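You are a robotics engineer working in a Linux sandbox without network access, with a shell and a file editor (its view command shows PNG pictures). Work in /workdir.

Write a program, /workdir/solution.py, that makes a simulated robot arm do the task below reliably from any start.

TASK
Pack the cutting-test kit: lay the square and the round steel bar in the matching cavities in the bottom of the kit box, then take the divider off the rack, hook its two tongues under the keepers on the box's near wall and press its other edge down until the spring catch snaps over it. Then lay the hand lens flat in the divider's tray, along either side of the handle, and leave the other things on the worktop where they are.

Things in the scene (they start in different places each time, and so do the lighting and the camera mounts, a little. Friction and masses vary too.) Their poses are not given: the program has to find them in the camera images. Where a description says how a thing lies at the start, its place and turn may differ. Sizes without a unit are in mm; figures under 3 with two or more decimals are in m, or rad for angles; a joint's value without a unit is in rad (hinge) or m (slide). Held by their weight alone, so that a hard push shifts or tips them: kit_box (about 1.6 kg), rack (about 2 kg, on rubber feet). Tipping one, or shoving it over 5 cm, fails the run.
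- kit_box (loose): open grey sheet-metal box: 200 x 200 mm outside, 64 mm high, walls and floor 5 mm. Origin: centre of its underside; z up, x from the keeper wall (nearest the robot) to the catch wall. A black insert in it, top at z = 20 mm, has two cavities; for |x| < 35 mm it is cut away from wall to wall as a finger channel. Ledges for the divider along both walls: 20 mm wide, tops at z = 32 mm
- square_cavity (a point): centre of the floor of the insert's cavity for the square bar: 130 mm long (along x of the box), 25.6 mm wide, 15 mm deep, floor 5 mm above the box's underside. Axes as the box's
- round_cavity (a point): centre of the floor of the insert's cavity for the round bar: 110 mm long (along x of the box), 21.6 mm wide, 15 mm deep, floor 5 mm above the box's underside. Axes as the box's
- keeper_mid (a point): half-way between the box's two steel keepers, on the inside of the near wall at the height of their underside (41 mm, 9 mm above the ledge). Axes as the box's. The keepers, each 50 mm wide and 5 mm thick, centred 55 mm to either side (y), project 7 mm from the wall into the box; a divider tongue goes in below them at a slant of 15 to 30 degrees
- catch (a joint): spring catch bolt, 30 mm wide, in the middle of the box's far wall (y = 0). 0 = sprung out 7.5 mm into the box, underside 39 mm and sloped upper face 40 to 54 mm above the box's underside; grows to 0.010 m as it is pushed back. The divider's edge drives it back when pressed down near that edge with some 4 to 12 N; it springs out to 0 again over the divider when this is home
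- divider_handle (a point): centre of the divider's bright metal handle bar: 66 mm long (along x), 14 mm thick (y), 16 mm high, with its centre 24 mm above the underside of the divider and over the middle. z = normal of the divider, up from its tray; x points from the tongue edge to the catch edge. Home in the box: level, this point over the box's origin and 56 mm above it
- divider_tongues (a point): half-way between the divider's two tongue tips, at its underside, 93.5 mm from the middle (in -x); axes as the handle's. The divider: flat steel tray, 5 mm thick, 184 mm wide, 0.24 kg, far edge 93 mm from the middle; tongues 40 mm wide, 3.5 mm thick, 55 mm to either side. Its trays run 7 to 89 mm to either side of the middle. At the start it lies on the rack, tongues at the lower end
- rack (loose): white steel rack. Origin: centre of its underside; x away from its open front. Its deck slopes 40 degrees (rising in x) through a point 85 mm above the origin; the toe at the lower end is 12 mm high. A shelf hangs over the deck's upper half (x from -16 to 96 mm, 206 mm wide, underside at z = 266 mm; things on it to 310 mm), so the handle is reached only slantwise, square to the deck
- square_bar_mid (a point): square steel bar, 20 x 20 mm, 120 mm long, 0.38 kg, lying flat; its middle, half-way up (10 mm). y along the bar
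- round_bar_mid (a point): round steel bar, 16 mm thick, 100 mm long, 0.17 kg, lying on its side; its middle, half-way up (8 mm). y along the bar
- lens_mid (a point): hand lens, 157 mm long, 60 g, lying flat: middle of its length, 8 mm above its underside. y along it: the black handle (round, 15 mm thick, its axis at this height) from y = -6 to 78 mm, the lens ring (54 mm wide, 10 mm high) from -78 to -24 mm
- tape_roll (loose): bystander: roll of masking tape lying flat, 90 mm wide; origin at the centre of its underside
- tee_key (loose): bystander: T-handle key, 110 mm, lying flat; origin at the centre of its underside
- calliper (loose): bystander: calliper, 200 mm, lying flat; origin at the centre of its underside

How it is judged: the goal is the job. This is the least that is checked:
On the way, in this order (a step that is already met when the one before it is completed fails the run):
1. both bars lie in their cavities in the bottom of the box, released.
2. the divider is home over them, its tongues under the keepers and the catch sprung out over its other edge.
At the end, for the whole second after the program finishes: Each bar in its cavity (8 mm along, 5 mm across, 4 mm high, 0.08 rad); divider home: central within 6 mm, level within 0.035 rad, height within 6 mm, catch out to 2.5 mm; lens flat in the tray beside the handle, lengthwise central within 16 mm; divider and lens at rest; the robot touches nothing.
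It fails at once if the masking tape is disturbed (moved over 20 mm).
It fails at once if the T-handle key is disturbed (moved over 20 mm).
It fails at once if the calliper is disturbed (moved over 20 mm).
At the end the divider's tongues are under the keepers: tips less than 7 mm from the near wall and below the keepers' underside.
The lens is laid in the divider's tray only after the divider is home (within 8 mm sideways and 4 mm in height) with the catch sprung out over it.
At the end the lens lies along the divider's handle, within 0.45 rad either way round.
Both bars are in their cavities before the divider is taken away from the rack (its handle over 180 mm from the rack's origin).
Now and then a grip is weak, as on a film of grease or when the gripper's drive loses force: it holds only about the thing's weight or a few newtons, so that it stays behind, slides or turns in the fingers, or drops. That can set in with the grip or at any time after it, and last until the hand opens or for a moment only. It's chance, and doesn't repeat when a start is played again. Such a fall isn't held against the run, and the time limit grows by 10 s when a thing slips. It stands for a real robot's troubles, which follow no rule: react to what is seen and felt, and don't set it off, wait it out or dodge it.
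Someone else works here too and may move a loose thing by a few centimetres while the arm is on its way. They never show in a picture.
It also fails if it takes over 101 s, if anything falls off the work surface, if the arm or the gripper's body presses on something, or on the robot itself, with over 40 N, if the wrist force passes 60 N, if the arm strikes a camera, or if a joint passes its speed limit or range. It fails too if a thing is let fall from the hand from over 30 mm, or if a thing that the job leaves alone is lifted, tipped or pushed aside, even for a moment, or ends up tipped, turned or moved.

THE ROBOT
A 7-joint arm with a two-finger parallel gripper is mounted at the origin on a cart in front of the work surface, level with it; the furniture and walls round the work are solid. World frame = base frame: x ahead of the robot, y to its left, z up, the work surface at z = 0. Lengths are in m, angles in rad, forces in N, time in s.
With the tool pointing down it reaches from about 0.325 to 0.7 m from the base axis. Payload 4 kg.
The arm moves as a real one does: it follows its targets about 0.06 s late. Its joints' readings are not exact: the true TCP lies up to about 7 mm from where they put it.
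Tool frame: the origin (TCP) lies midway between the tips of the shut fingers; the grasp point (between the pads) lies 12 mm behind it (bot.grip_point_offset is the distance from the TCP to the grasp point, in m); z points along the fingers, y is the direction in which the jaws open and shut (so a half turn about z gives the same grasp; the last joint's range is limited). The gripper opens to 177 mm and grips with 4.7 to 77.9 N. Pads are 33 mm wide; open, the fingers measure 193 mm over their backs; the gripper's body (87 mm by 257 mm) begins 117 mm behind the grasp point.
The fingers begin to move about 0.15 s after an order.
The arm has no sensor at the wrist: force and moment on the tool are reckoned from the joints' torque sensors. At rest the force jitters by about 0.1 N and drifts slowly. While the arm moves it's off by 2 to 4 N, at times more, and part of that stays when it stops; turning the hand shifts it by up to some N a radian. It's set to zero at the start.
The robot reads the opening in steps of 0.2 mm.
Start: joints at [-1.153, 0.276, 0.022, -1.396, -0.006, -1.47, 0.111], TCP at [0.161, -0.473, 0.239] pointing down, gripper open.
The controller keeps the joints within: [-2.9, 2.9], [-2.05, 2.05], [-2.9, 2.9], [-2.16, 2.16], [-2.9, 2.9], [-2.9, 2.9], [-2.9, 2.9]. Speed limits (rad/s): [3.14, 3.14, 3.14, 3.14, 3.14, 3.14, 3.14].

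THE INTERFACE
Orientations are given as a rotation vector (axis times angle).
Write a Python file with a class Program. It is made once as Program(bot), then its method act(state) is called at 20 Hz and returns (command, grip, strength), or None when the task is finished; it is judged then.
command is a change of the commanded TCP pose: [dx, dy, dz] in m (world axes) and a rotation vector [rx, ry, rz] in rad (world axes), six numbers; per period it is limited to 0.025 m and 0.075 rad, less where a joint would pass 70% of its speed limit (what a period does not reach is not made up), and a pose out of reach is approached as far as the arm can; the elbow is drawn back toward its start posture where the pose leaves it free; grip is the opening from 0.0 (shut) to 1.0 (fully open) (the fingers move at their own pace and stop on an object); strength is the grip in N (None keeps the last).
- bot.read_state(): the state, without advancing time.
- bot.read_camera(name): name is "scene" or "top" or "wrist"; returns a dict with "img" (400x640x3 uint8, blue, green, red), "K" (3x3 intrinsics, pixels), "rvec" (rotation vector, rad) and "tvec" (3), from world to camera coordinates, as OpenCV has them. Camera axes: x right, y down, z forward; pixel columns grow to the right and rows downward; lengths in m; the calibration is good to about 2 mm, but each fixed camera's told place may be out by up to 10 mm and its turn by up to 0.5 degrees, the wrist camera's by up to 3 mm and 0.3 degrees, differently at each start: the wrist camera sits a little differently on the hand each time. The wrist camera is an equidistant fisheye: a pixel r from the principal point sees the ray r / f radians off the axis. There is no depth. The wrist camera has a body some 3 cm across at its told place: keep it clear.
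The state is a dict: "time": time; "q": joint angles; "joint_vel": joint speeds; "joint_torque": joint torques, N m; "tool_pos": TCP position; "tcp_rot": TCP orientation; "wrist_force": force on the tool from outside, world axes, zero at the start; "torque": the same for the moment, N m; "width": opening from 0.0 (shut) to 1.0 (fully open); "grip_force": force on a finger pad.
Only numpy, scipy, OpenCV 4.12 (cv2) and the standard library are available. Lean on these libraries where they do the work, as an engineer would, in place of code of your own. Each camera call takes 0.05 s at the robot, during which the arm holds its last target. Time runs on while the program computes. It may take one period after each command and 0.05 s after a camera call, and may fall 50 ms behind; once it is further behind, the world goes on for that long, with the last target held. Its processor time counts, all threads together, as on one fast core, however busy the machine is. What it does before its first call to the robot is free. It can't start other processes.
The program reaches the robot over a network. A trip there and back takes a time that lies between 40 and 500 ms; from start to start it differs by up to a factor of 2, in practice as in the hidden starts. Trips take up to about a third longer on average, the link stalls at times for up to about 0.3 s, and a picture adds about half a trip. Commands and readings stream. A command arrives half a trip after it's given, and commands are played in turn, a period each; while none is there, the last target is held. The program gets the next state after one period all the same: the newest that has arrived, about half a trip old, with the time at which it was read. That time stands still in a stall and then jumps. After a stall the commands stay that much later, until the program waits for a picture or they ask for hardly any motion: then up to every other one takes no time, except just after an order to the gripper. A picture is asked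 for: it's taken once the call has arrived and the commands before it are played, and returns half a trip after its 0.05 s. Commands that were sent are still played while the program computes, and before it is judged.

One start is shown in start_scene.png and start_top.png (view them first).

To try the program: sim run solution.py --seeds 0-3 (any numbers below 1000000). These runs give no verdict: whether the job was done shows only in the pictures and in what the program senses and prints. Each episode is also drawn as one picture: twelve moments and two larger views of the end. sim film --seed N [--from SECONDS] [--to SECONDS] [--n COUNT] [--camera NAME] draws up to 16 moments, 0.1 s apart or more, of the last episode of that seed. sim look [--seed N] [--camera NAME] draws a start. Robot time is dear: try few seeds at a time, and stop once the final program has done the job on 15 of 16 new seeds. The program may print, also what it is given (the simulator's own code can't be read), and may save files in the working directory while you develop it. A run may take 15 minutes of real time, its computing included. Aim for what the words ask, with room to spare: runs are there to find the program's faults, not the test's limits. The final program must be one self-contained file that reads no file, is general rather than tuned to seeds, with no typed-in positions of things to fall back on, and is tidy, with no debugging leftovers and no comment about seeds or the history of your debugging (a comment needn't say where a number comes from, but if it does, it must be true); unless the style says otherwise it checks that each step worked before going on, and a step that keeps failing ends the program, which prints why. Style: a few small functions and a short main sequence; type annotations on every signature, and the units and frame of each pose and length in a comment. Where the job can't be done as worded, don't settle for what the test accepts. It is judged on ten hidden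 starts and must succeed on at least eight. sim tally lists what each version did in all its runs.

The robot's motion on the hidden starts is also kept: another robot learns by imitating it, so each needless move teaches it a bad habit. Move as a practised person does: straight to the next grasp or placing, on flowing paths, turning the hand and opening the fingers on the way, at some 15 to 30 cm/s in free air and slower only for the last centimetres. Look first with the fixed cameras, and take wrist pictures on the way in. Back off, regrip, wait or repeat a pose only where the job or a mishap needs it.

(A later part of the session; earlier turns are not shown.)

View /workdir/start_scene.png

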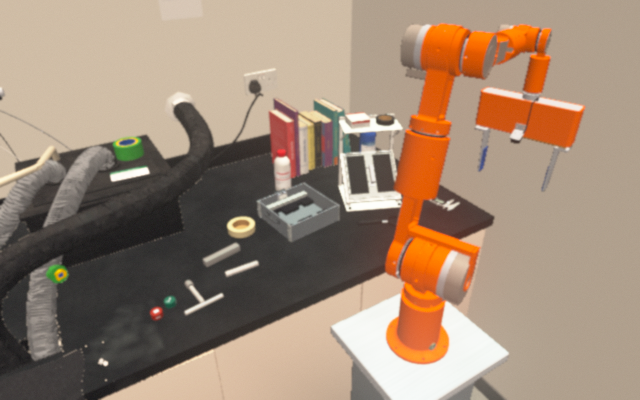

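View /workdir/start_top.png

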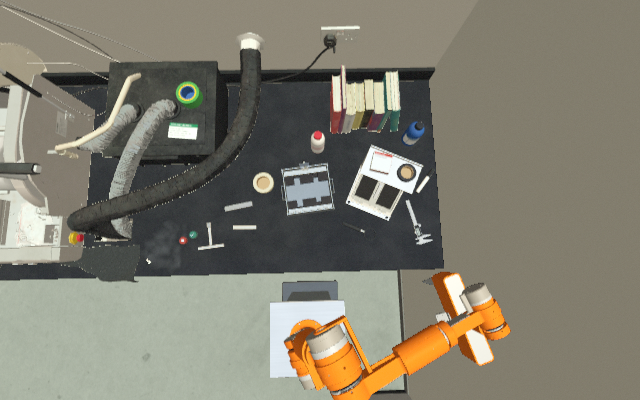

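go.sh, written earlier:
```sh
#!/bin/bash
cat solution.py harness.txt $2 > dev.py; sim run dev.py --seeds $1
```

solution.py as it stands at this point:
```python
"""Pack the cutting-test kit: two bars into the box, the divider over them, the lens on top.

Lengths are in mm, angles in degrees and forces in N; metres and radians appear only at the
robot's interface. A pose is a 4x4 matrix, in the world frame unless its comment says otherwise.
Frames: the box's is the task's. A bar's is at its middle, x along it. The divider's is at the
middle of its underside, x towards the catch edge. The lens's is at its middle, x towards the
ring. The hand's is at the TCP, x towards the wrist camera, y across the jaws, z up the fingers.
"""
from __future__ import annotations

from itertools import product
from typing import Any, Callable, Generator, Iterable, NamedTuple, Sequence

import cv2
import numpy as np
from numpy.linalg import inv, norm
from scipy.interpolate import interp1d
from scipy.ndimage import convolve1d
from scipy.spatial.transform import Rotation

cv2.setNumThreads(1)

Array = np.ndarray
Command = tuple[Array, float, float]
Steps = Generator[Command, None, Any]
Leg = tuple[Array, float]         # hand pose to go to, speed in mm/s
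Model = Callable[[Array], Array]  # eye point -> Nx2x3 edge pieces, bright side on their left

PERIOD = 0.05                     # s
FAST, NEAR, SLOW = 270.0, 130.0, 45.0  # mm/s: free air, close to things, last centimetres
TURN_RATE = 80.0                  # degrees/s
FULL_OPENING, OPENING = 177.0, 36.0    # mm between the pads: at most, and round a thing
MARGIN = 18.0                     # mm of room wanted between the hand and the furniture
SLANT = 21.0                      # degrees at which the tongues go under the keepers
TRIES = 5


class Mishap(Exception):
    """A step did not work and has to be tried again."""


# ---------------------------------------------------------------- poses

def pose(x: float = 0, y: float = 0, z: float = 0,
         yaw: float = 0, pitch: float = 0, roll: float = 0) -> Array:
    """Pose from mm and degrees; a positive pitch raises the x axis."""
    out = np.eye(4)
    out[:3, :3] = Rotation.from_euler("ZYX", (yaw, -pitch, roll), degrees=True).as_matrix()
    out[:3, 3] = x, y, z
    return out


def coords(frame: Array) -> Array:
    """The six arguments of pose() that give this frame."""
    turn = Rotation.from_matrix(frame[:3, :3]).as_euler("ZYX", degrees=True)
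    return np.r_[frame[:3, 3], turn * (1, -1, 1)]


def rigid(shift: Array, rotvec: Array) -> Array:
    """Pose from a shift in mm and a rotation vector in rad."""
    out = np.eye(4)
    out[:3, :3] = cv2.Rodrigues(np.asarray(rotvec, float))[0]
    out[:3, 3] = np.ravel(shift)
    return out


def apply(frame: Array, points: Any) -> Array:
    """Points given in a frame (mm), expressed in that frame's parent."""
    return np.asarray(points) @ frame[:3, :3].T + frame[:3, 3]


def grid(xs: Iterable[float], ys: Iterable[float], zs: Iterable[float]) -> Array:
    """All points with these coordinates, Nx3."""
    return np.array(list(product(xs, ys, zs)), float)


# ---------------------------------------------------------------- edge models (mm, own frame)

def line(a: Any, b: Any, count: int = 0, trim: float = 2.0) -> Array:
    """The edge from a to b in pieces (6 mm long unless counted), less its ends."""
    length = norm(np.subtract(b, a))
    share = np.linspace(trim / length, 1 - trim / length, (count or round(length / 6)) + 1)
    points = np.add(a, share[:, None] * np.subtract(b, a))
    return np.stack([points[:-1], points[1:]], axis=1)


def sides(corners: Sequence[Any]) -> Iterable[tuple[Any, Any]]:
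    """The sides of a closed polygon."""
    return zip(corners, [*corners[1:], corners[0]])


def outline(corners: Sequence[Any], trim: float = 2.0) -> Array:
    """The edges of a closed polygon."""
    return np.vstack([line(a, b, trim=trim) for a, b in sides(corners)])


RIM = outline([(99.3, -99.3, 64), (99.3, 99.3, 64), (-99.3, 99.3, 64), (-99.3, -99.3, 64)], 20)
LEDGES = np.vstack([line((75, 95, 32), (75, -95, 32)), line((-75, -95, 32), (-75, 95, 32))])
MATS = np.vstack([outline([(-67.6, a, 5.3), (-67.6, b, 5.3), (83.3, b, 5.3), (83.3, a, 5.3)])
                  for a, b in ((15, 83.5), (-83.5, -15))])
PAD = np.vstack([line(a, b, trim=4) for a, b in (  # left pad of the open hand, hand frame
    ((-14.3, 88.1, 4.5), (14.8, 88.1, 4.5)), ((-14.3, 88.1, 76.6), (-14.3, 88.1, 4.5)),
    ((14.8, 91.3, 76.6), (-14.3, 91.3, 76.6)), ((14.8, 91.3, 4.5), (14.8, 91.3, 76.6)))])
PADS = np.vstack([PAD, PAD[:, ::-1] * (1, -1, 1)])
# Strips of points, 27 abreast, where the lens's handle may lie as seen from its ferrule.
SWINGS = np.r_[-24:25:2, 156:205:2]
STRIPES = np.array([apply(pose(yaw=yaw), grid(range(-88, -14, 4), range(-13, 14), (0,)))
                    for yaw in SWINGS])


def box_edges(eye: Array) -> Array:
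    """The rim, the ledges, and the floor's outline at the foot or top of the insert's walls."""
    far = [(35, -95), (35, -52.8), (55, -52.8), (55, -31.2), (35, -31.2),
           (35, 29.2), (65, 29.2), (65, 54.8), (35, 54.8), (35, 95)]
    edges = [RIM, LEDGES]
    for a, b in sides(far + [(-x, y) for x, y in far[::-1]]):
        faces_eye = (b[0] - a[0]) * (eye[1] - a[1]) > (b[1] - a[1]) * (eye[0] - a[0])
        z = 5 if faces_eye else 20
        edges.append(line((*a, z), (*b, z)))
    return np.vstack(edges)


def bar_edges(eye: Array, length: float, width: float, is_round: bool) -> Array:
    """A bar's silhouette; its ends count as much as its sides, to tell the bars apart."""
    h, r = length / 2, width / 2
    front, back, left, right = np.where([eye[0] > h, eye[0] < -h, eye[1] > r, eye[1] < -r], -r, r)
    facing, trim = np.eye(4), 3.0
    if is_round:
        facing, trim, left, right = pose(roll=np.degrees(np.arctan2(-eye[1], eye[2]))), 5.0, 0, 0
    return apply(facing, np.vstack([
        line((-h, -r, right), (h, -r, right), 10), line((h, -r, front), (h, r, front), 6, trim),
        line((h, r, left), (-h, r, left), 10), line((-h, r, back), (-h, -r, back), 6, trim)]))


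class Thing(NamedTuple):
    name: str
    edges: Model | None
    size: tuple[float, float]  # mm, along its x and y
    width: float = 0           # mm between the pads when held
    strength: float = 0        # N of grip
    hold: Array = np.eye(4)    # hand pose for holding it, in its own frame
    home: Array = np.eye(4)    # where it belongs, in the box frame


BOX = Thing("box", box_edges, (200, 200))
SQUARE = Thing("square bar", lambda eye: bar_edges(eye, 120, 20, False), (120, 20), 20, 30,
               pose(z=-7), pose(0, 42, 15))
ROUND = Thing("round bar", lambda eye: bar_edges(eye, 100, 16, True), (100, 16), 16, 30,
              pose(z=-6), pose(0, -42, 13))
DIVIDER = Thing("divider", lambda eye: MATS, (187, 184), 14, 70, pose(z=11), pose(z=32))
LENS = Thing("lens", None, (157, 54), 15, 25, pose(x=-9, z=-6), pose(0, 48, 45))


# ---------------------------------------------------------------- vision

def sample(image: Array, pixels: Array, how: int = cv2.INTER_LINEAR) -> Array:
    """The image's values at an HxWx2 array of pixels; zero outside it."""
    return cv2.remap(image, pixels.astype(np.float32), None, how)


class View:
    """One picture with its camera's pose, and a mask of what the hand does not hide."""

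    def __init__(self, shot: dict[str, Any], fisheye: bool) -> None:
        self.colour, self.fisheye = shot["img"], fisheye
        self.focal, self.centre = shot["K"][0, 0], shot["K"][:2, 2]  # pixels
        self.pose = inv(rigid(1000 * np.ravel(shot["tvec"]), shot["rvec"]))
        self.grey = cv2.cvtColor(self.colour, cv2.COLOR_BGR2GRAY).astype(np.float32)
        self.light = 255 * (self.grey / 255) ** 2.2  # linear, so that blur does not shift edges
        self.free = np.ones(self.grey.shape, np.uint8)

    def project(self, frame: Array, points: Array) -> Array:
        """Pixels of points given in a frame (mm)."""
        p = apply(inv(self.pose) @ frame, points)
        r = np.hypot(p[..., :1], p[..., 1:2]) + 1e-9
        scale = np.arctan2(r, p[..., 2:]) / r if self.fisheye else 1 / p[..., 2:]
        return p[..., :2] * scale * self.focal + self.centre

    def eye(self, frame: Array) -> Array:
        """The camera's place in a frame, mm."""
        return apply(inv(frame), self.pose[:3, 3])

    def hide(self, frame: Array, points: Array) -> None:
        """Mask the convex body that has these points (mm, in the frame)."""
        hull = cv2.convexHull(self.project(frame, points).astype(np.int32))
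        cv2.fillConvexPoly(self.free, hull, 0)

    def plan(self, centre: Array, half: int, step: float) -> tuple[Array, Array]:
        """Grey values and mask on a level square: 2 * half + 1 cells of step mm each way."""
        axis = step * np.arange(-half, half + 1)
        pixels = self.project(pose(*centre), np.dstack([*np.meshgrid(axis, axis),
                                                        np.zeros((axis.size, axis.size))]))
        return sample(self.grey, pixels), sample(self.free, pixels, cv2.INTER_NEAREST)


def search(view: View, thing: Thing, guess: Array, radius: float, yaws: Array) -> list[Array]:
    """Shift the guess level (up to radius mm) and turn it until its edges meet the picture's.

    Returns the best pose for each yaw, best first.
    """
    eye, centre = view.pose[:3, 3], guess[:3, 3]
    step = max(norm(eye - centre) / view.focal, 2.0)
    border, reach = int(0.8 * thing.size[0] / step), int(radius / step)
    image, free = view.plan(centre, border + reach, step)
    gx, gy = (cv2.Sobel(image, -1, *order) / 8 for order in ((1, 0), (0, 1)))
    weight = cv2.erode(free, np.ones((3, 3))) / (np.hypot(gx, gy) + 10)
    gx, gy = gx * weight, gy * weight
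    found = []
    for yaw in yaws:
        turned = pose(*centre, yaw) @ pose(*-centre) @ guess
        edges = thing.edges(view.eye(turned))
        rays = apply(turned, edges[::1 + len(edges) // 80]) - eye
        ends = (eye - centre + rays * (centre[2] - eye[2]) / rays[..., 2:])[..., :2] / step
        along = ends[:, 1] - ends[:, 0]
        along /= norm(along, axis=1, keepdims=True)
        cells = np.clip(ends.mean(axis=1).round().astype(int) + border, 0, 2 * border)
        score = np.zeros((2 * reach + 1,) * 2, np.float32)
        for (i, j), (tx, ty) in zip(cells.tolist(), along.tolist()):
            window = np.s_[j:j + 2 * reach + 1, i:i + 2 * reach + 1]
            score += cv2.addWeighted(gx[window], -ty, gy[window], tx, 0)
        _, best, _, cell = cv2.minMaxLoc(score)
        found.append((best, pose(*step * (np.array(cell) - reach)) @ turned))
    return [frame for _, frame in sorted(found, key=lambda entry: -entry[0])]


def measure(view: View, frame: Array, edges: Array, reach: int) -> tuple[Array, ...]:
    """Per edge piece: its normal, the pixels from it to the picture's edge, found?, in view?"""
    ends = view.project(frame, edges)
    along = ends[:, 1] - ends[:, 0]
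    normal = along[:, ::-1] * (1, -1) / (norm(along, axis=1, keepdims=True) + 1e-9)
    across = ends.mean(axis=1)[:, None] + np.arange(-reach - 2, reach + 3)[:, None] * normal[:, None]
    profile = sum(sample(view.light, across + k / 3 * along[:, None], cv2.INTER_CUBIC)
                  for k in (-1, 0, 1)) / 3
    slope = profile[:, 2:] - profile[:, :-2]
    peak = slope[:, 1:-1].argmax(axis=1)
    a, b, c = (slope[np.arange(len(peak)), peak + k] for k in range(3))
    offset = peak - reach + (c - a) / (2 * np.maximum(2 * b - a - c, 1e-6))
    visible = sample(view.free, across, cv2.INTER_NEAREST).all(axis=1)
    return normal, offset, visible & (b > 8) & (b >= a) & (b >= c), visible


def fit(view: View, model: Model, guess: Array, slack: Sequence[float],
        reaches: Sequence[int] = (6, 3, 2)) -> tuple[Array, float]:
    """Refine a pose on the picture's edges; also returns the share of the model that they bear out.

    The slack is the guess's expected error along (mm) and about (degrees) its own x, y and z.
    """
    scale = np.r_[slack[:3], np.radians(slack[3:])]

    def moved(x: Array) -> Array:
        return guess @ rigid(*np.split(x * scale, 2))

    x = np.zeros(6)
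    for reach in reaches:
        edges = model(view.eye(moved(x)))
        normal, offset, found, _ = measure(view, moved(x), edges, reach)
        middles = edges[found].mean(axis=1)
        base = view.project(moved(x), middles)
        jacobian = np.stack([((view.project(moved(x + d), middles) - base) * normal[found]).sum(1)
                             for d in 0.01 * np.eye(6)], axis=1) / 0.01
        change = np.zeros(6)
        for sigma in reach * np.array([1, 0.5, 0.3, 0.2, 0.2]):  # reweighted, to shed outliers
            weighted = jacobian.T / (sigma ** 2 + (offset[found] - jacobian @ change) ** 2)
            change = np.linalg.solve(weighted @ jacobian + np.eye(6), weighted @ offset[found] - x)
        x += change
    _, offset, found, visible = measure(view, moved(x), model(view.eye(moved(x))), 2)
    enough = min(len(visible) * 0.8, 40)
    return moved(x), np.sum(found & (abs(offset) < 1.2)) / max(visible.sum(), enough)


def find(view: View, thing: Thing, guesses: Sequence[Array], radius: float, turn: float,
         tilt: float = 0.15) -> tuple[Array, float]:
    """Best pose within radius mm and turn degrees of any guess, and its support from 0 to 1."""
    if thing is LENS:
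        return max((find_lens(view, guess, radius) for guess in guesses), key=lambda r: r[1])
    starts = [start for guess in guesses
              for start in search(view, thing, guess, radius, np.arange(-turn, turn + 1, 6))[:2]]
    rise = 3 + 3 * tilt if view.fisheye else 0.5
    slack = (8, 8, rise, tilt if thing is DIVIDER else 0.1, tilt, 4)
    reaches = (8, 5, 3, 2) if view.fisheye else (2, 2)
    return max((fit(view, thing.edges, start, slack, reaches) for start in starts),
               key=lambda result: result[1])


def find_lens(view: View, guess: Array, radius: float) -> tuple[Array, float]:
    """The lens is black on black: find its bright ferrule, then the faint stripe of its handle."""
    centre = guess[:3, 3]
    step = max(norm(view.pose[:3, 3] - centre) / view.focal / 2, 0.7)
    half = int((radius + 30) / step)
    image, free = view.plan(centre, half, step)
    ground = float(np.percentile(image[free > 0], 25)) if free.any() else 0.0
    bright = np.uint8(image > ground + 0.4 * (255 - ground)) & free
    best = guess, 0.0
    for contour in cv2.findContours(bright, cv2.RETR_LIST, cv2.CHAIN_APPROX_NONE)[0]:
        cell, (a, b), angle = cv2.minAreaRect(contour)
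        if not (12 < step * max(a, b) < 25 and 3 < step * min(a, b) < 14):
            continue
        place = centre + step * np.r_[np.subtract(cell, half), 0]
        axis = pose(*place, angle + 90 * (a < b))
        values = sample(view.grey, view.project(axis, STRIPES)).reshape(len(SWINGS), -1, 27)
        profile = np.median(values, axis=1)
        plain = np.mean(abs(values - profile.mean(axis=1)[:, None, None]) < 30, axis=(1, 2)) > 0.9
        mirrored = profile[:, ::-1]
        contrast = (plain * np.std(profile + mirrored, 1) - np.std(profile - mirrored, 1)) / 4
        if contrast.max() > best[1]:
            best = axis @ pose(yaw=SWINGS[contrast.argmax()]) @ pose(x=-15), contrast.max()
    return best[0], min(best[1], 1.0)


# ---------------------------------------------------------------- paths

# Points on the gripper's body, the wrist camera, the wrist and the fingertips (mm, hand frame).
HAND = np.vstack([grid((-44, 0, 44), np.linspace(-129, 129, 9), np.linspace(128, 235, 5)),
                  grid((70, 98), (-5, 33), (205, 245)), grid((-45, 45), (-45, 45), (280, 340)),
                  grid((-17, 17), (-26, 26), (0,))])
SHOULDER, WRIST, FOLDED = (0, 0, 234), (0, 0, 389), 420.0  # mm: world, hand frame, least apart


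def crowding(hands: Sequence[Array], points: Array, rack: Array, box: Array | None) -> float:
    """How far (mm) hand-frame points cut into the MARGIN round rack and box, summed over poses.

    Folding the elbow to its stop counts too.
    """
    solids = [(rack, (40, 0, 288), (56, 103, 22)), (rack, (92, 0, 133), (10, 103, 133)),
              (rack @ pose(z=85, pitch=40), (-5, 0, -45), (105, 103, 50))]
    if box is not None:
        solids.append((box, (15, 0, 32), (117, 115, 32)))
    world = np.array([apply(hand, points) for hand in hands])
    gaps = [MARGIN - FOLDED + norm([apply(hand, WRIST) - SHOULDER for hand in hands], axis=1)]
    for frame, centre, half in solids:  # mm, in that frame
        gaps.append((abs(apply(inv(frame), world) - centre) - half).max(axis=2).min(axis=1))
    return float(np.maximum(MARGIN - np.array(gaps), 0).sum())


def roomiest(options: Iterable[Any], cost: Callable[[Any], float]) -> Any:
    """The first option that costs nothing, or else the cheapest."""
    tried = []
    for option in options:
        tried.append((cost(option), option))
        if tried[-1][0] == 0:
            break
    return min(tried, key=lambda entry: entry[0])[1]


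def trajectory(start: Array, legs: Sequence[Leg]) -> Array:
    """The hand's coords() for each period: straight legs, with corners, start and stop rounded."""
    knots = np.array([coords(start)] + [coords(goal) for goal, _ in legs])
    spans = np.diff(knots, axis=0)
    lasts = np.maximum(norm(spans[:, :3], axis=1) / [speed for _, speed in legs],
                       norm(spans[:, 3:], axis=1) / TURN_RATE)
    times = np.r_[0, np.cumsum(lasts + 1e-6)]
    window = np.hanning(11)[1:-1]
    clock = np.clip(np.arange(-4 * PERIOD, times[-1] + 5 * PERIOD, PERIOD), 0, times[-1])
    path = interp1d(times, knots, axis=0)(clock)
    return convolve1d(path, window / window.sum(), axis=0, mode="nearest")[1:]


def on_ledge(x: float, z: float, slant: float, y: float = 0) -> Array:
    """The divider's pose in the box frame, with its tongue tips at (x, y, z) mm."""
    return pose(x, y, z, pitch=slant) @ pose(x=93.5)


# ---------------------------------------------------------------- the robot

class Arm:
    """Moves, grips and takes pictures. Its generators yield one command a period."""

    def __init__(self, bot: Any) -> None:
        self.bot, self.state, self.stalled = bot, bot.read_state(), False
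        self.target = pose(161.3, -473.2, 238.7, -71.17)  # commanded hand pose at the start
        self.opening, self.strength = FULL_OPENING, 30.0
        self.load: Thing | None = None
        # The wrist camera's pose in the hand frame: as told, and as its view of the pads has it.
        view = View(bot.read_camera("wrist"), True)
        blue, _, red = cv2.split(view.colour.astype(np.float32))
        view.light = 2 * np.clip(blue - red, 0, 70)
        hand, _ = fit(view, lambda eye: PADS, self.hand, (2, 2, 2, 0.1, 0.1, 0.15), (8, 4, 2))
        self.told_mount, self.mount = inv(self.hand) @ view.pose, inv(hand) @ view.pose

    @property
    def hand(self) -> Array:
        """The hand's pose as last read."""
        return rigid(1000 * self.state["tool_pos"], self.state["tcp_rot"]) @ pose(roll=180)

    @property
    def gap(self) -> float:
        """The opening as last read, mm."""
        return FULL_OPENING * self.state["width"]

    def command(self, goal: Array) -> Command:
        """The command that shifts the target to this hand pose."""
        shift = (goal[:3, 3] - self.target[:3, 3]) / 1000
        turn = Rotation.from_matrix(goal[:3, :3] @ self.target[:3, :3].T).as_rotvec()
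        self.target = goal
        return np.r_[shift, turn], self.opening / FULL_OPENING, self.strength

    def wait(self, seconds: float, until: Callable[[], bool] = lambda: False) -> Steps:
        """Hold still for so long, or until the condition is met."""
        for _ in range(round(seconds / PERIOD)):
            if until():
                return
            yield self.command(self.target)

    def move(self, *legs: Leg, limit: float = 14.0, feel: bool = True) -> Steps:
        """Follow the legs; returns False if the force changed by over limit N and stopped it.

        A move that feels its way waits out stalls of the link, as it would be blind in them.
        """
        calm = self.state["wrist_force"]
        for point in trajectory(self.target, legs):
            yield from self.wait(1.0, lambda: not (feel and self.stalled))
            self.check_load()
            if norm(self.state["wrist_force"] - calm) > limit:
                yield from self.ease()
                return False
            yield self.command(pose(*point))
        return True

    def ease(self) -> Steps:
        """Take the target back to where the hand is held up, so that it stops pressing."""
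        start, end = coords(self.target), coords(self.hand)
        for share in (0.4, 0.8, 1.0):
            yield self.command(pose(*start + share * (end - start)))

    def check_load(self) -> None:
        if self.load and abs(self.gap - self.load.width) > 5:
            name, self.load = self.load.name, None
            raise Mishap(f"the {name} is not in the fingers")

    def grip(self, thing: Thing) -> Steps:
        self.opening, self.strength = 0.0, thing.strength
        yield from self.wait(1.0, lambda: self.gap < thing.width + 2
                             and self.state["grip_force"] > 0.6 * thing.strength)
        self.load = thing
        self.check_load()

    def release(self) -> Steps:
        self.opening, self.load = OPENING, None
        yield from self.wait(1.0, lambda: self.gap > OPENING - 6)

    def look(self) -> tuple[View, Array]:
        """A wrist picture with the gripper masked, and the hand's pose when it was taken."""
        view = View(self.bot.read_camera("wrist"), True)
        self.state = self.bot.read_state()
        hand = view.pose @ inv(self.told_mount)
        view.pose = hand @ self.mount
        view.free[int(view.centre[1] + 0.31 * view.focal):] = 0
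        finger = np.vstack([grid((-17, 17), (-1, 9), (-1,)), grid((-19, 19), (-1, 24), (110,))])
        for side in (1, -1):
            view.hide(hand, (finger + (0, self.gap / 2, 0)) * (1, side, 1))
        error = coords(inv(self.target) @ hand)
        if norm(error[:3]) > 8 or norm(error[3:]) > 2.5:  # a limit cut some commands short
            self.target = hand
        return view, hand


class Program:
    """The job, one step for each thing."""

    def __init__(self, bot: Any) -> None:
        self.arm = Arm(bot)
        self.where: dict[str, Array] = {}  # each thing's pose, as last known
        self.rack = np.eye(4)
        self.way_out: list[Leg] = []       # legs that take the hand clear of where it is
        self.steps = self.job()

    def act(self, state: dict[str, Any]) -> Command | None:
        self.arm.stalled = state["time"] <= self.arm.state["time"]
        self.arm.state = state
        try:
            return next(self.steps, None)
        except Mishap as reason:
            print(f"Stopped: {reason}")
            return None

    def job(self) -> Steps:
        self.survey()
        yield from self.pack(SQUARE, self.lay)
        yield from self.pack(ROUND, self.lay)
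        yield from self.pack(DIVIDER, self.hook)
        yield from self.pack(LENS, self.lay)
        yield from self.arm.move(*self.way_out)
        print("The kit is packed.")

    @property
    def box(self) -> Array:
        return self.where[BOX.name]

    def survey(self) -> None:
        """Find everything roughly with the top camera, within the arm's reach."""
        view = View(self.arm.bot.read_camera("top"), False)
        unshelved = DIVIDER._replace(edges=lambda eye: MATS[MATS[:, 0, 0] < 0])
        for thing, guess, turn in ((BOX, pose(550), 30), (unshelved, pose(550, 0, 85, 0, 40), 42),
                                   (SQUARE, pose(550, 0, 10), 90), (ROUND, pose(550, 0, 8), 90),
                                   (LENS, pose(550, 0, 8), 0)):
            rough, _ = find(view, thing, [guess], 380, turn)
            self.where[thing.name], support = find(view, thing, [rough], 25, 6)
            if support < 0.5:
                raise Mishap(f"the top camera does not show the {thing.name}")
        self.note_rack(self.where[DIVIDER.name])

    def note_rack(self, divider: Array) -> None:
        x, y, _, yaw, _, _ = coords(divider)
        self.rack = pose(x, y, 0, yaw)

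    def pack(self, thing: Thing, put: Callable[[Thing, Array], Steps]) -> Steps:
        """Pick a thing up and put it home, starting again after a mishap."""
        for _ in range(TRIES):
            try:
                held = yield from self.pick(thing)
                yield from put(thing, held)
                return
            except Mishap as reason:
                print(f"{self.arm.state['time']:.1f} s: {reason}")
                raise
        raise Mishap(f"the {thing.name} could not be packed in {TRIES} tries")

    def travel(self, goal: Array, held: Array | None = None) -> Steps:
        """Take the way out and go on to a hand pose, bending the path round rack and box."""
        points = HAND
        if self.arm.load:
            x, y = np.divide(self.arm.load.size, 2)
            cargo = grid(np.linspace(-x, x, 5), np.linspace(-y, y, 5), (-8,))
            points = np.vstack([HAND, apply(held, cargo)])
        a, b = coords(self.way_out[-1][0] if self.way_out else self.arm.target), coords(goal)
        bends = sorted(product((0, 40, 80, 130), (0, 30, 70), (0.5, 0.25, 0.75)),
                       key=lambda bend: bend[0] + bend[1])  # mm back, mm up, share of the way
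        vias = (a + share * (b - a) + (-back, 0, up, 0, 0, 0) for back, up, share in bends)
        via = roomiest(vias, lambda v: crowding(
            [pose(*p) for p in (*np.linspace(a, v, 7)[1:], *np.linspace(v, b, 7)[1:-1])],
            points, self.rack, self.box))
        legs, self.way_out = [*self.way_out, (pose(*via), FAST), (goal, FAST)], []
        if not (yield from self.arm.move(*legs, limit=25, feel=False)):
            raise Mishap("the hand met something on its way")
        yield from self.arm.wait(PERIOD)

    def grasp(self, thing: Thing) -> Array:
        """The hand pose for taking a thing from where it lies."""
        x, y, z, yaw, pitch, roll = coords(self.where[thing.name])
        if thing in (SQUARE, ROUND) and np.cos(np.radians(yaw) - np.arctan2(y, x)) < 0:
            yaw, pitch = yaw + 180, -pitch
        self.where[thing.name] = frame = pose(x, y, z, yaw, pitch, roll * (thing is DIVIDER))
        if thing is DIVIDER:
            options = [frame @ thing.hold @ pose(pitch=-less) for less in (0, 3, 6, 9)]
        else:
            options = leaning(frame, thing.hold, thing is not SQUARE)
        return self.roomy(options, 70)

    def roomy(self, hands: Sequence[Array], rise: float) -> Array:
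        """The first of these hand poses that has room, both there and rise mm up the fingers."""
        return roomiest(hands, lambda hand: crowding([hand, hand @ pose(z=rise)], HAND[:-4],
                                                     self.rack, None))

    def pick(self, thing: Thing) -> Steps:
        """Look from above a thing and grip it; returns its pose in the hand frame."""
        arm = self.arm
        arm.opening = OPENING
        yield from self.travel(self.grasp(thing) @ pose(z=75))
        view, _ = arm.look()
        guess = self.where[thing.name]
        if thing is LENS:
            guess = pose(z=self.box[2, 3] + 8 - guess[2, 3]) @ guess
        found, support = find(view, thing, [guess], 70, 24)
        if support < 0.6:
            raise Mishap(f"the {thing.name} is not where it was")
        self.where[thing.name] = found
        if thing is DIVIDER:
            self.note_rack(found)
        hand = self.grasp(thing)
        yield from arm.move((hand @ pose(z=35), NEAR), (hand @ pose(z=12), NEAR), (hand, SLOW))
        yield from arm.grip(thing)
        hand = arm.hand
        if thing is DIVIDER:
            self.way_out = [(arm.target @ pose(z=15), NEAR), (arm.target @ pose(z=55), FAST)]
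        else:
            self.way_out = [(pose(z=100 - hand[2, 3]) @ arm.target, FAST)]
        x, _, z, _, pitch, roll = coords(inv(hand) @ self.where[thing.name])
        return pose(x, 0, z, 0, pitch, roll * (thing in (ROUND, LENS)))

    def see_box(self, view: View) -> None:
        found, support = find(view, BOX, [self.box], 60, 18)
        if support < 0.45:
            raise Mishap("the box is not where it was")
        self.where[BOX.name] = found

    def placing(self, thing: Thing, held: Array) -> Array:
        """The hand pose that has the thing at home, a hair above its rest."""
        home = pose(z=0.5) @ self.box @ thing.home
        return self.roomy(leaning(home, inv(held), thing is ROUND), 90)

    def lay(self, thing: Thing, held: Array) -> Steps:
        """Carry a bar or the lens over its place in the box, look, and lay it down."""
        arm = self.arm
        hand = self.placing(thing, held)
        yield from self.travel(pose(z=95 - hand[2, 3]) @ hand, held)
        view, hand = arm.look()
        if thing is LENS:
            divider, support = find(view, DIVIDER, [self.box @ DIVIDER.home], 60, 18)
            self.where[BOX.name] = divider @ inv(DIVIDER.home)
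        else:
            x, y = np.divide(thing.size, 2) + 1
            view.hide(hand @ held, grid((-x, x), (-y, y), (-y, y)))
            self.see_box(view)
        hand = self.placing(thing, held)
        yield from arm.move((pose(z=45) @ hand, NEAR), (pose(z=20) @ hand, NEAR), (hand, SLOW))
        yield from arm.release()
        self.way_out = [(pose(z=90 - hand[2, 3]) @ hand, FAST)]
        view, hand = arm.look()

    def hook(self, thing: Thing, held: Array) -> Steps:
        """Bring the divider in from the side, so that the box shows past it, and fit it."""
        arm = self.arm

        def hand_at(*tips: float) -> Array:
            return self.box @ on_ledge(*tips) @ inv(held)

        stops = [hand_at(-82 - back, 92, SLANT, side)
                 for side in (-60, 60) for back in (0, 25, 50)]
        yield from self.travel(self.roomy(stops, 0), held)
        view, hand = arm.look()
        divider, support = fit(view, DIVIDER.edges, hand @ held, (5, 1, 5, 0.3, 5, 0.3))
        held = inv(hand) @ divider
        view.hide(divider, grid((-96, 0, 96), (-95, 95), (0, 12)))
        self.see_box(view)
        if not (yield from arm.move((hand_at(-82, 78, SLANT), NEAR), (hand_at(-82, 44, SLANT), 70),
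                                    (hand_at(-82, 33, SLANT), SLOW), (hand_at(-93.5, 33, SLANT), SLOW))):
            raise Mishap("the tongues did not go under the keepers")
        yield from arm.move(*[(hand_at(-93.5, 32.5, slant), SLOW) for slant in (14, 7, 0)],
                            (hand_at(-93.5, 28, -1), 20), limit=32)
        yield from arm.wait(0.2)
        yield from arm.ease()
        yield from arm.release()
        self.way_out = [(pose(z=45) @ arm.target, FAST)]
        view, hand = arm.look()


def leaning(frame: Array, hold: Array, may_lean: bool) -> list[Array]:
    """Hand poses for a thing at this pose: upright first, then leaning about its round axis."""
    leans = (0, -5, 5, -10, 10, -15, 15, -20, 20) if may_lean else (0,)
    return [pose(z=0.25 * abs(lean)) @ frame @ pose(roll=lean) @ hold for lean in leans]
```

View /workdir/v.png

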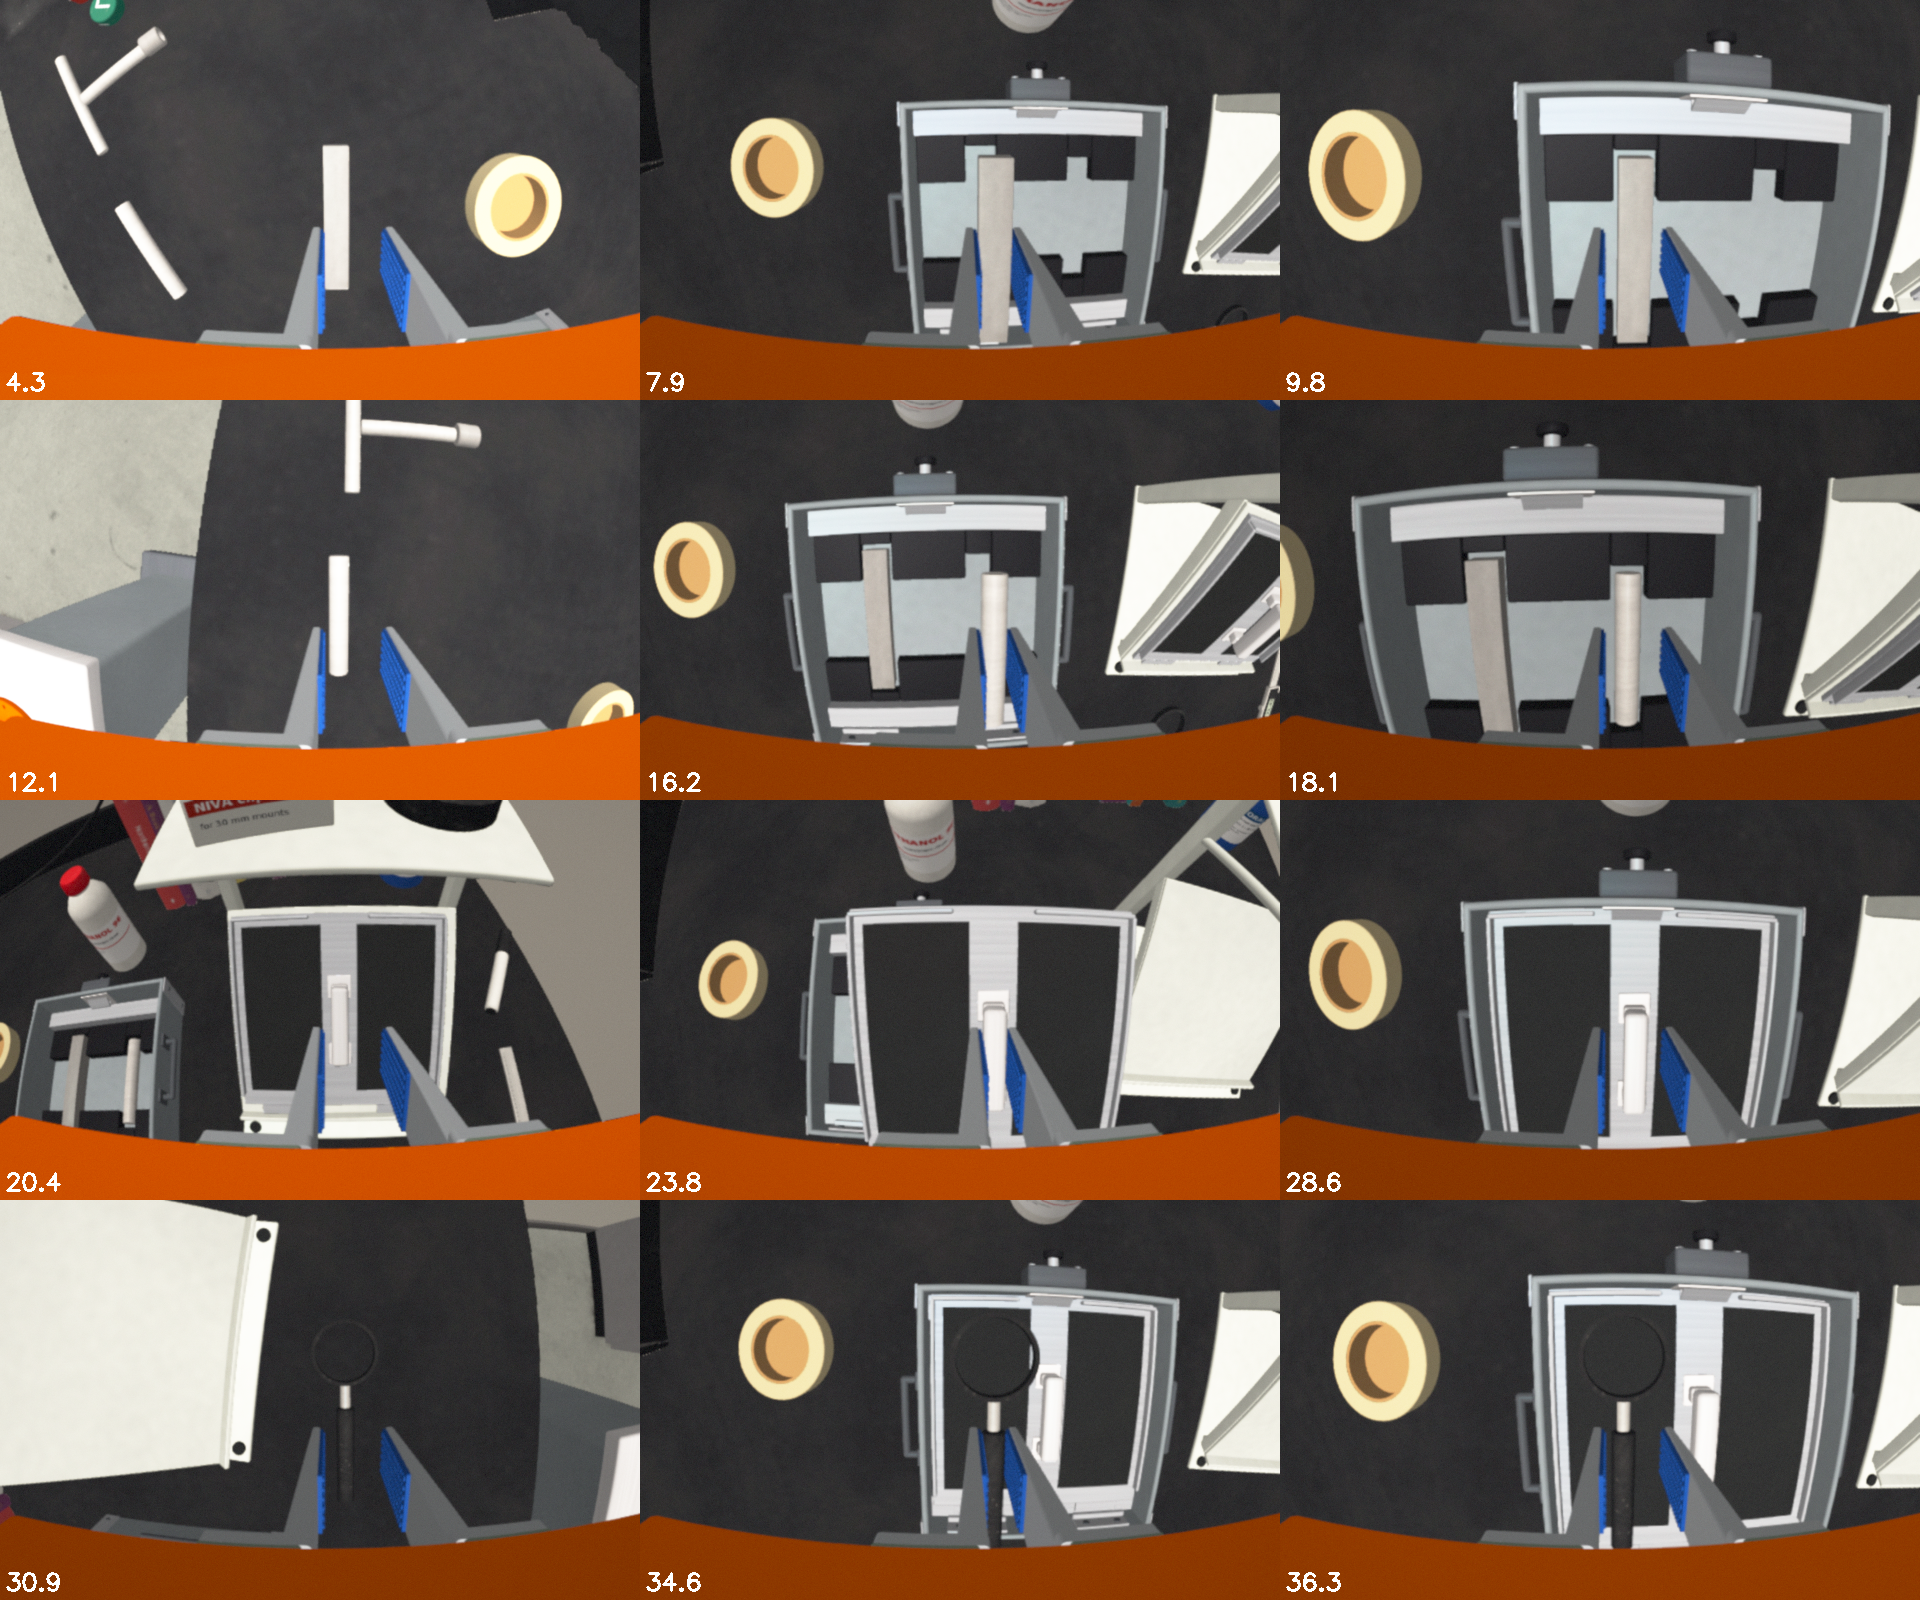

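```bash
cd /workdir; python3 - <<'E'
s=open('solution.py').read()
s=s.replace('''    The slack is the guess's expected error along (mm) and about (degrees) its own x, y and z.
    """
    scale = np.r_[slack[:3], np.radians(slack[3:])]

    def moved(x: Array) -> Array:
        return guess @ rigid(*np.split(x * scale, 2))
''','''    The slack is the expected error in each of the guess's coords().
    """
    start = coords(guess)

    def moved(x: Array) -> Array:
        return pose(*start + x * slack)
''')
s=s.replace("(8, 8, rise, tilt if thing is DIVIDER else 0.1, tilt, 4)","(8, 8, rise, 4, tilt, tilt if thing is DIVIDER else 0.1)")
s=s.replace("(2, 2, 2, 0.1, 0.1, 0.15)","(2, 2, 2, 0.15, 0.1, 0.1)").replace("(5, 1, 5, 0.3, 5, 0.3)","(5, 2, 5, 0.5, 5, 0.05)")
s=s.replace("        held = inv(hand) @ divider\n","        print('held',coords(held).round(1),coords(inv(hand) @ divider).round(1),support)\n        held = inv(hand) @ divider\n")
open('solution.py','w').write(s)
E
./go.sh 1-4
```

```text
seed 1: ran (37.04 s, 0.15 s of it while the program computed)
  peaks (forces smoothed over 0.04 s; joint_speed as a share of its limit): {'wrist_N': 16.49, 'joint_speed': 0.39}
  printed:
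        4.1 square bar [444.  242.3   4.8  92.6  -0.   -0. ] moved [ 8.1 -9.3 -5.1  0.5] 1.0
        7.8 box        [623.2   1.7  -1.2   8.1  -0.1   0. ] moved [10.8 -6.8 -1.4  0.6] 0.99
       11.7 round bar  [499.4 198.4   5.2  84.3  -0.    0. ] moved [ 8.4 -8.3 -2.7  0.5] 1.0
       15.3 box        [622.9   1.8  -1.2   8.3  -0.1   0.1] moved [-0.3  0.1  0.1  0.2] 0.98
       19.5 divider    [ 666.8 -261.8   91.6  -11.    40.    -0. ] moved [ 19.6 -12.8   6.7   0.3] 0.95
    held [ -0.9   0.  -10.6   0.   -0.1   0. ] [ -4.5   0.1 -11.9  -0.    3.3  -0. ] 0.9666666666666667
       23.2 box        [623.8   0.7  -0.3   8.4  -0.1   0.2] moved [ 0.9 -1.1  0.9  0.1] 1.0
       29.5 lens       [ 434.9 -200.     7.7  -66.8   -0.     0. ] moved [ 11.9 -10.5   0.   -0.6] 1.0
       33.2 divider    [620.9   1.   30.1   8.9  -0.    0.1] moved [-3.   0.4 -1.6  0.5] 0.94
    The kit is packed.
    /workdir/d/r186347_28.pk
seed 2: ran (7.37 s, 0.17 s of it while the program computed)
  peaks (forces smoothed over 0.04 s; joint_speed as a share of its limit): {'wrist_N': 34.4, 'joint_speed': 0.47}; upsets: ['square_bar was moved 19 mm at 3.5 s']
  printed:
        4.4 square bar [605.6 238.8   7.7  94.9  -0.   -0. ] moved [ 8.2 -8.2 -2.2  0.9] 1.0
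    6.0 s: the square bar is not in the fingers
    Stopped: the square bar is not in the fingers
    /workdir/d/r185264_26.pk
seed 3: ran (14.85 s, 0.17 s of it while the program computed)
  peaks (forces smoothed over 0.04 s; joint_speed as a share of its limit): {'wrist_N': 26.5, 'joint_speed': 0.3}; upsets: ['square_bar was moved 25 mm at 2.7 s']
  printed:
        4.0 square bar [461.7 274.2   9.5 114.3  -0.   -0. ] moved [-11.6  34.7  -0.5  -0.1] 1.0
        8.1 box        [591.7 -18.9  -1.4   1.9   0.   -0. ] moved [ 3.6 14.7 -1.6  0.5] 1.0
       12.0 round bar  [569.9 296.    9.1  83.6  -0.    0. ] moved [ 0.8 14.4  1.1  0.3] 1.0
    13.5 s: the round bar is not in the fingers
    Stopped: the round bar is not in the fingers
    /workdir/d/r185506_29.pk
seed 4: stopped at 12.25 s: the arm or the gripper's body pressed on something with over 40 N (gripper body/arm wrist3 on hose_black_c5) (12.25 s, 0.17 s of it while the program computed)
  peaks (forces smoothed over 0.04 s; joint_speed as a share of its limit): {'wrist_N': 42.37, 'joint_speed': 0.3}
  printed:
        4.0 square bar [430.6 255.9   7.1  75.5  -0.   -0. ] moved [ 5.1 -0.2 -2.8  0.9] 1.0
        7.8 box        [660.   24.   -1.5  -6.7  -0.2  -0. ] moved [11.1  2.3 -1.9  0.9] 1.0
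       11.8 round bar  [549.9 310.9   7.4  87.8  -0.    0. ] moved [ 4.6  1.9 -0.5  1.5] 1.0
seed 1 drawn, picture: /workdir/pics/film_21_1.png
seed 2 drawn, picture: /workdir/pics/film_21_2.png
seed 3 drawn, picture: /workdir/pics/film_21_3.png
seed 4 drawn, picture: /workdir/pics/film_21_4.png
4 run
```

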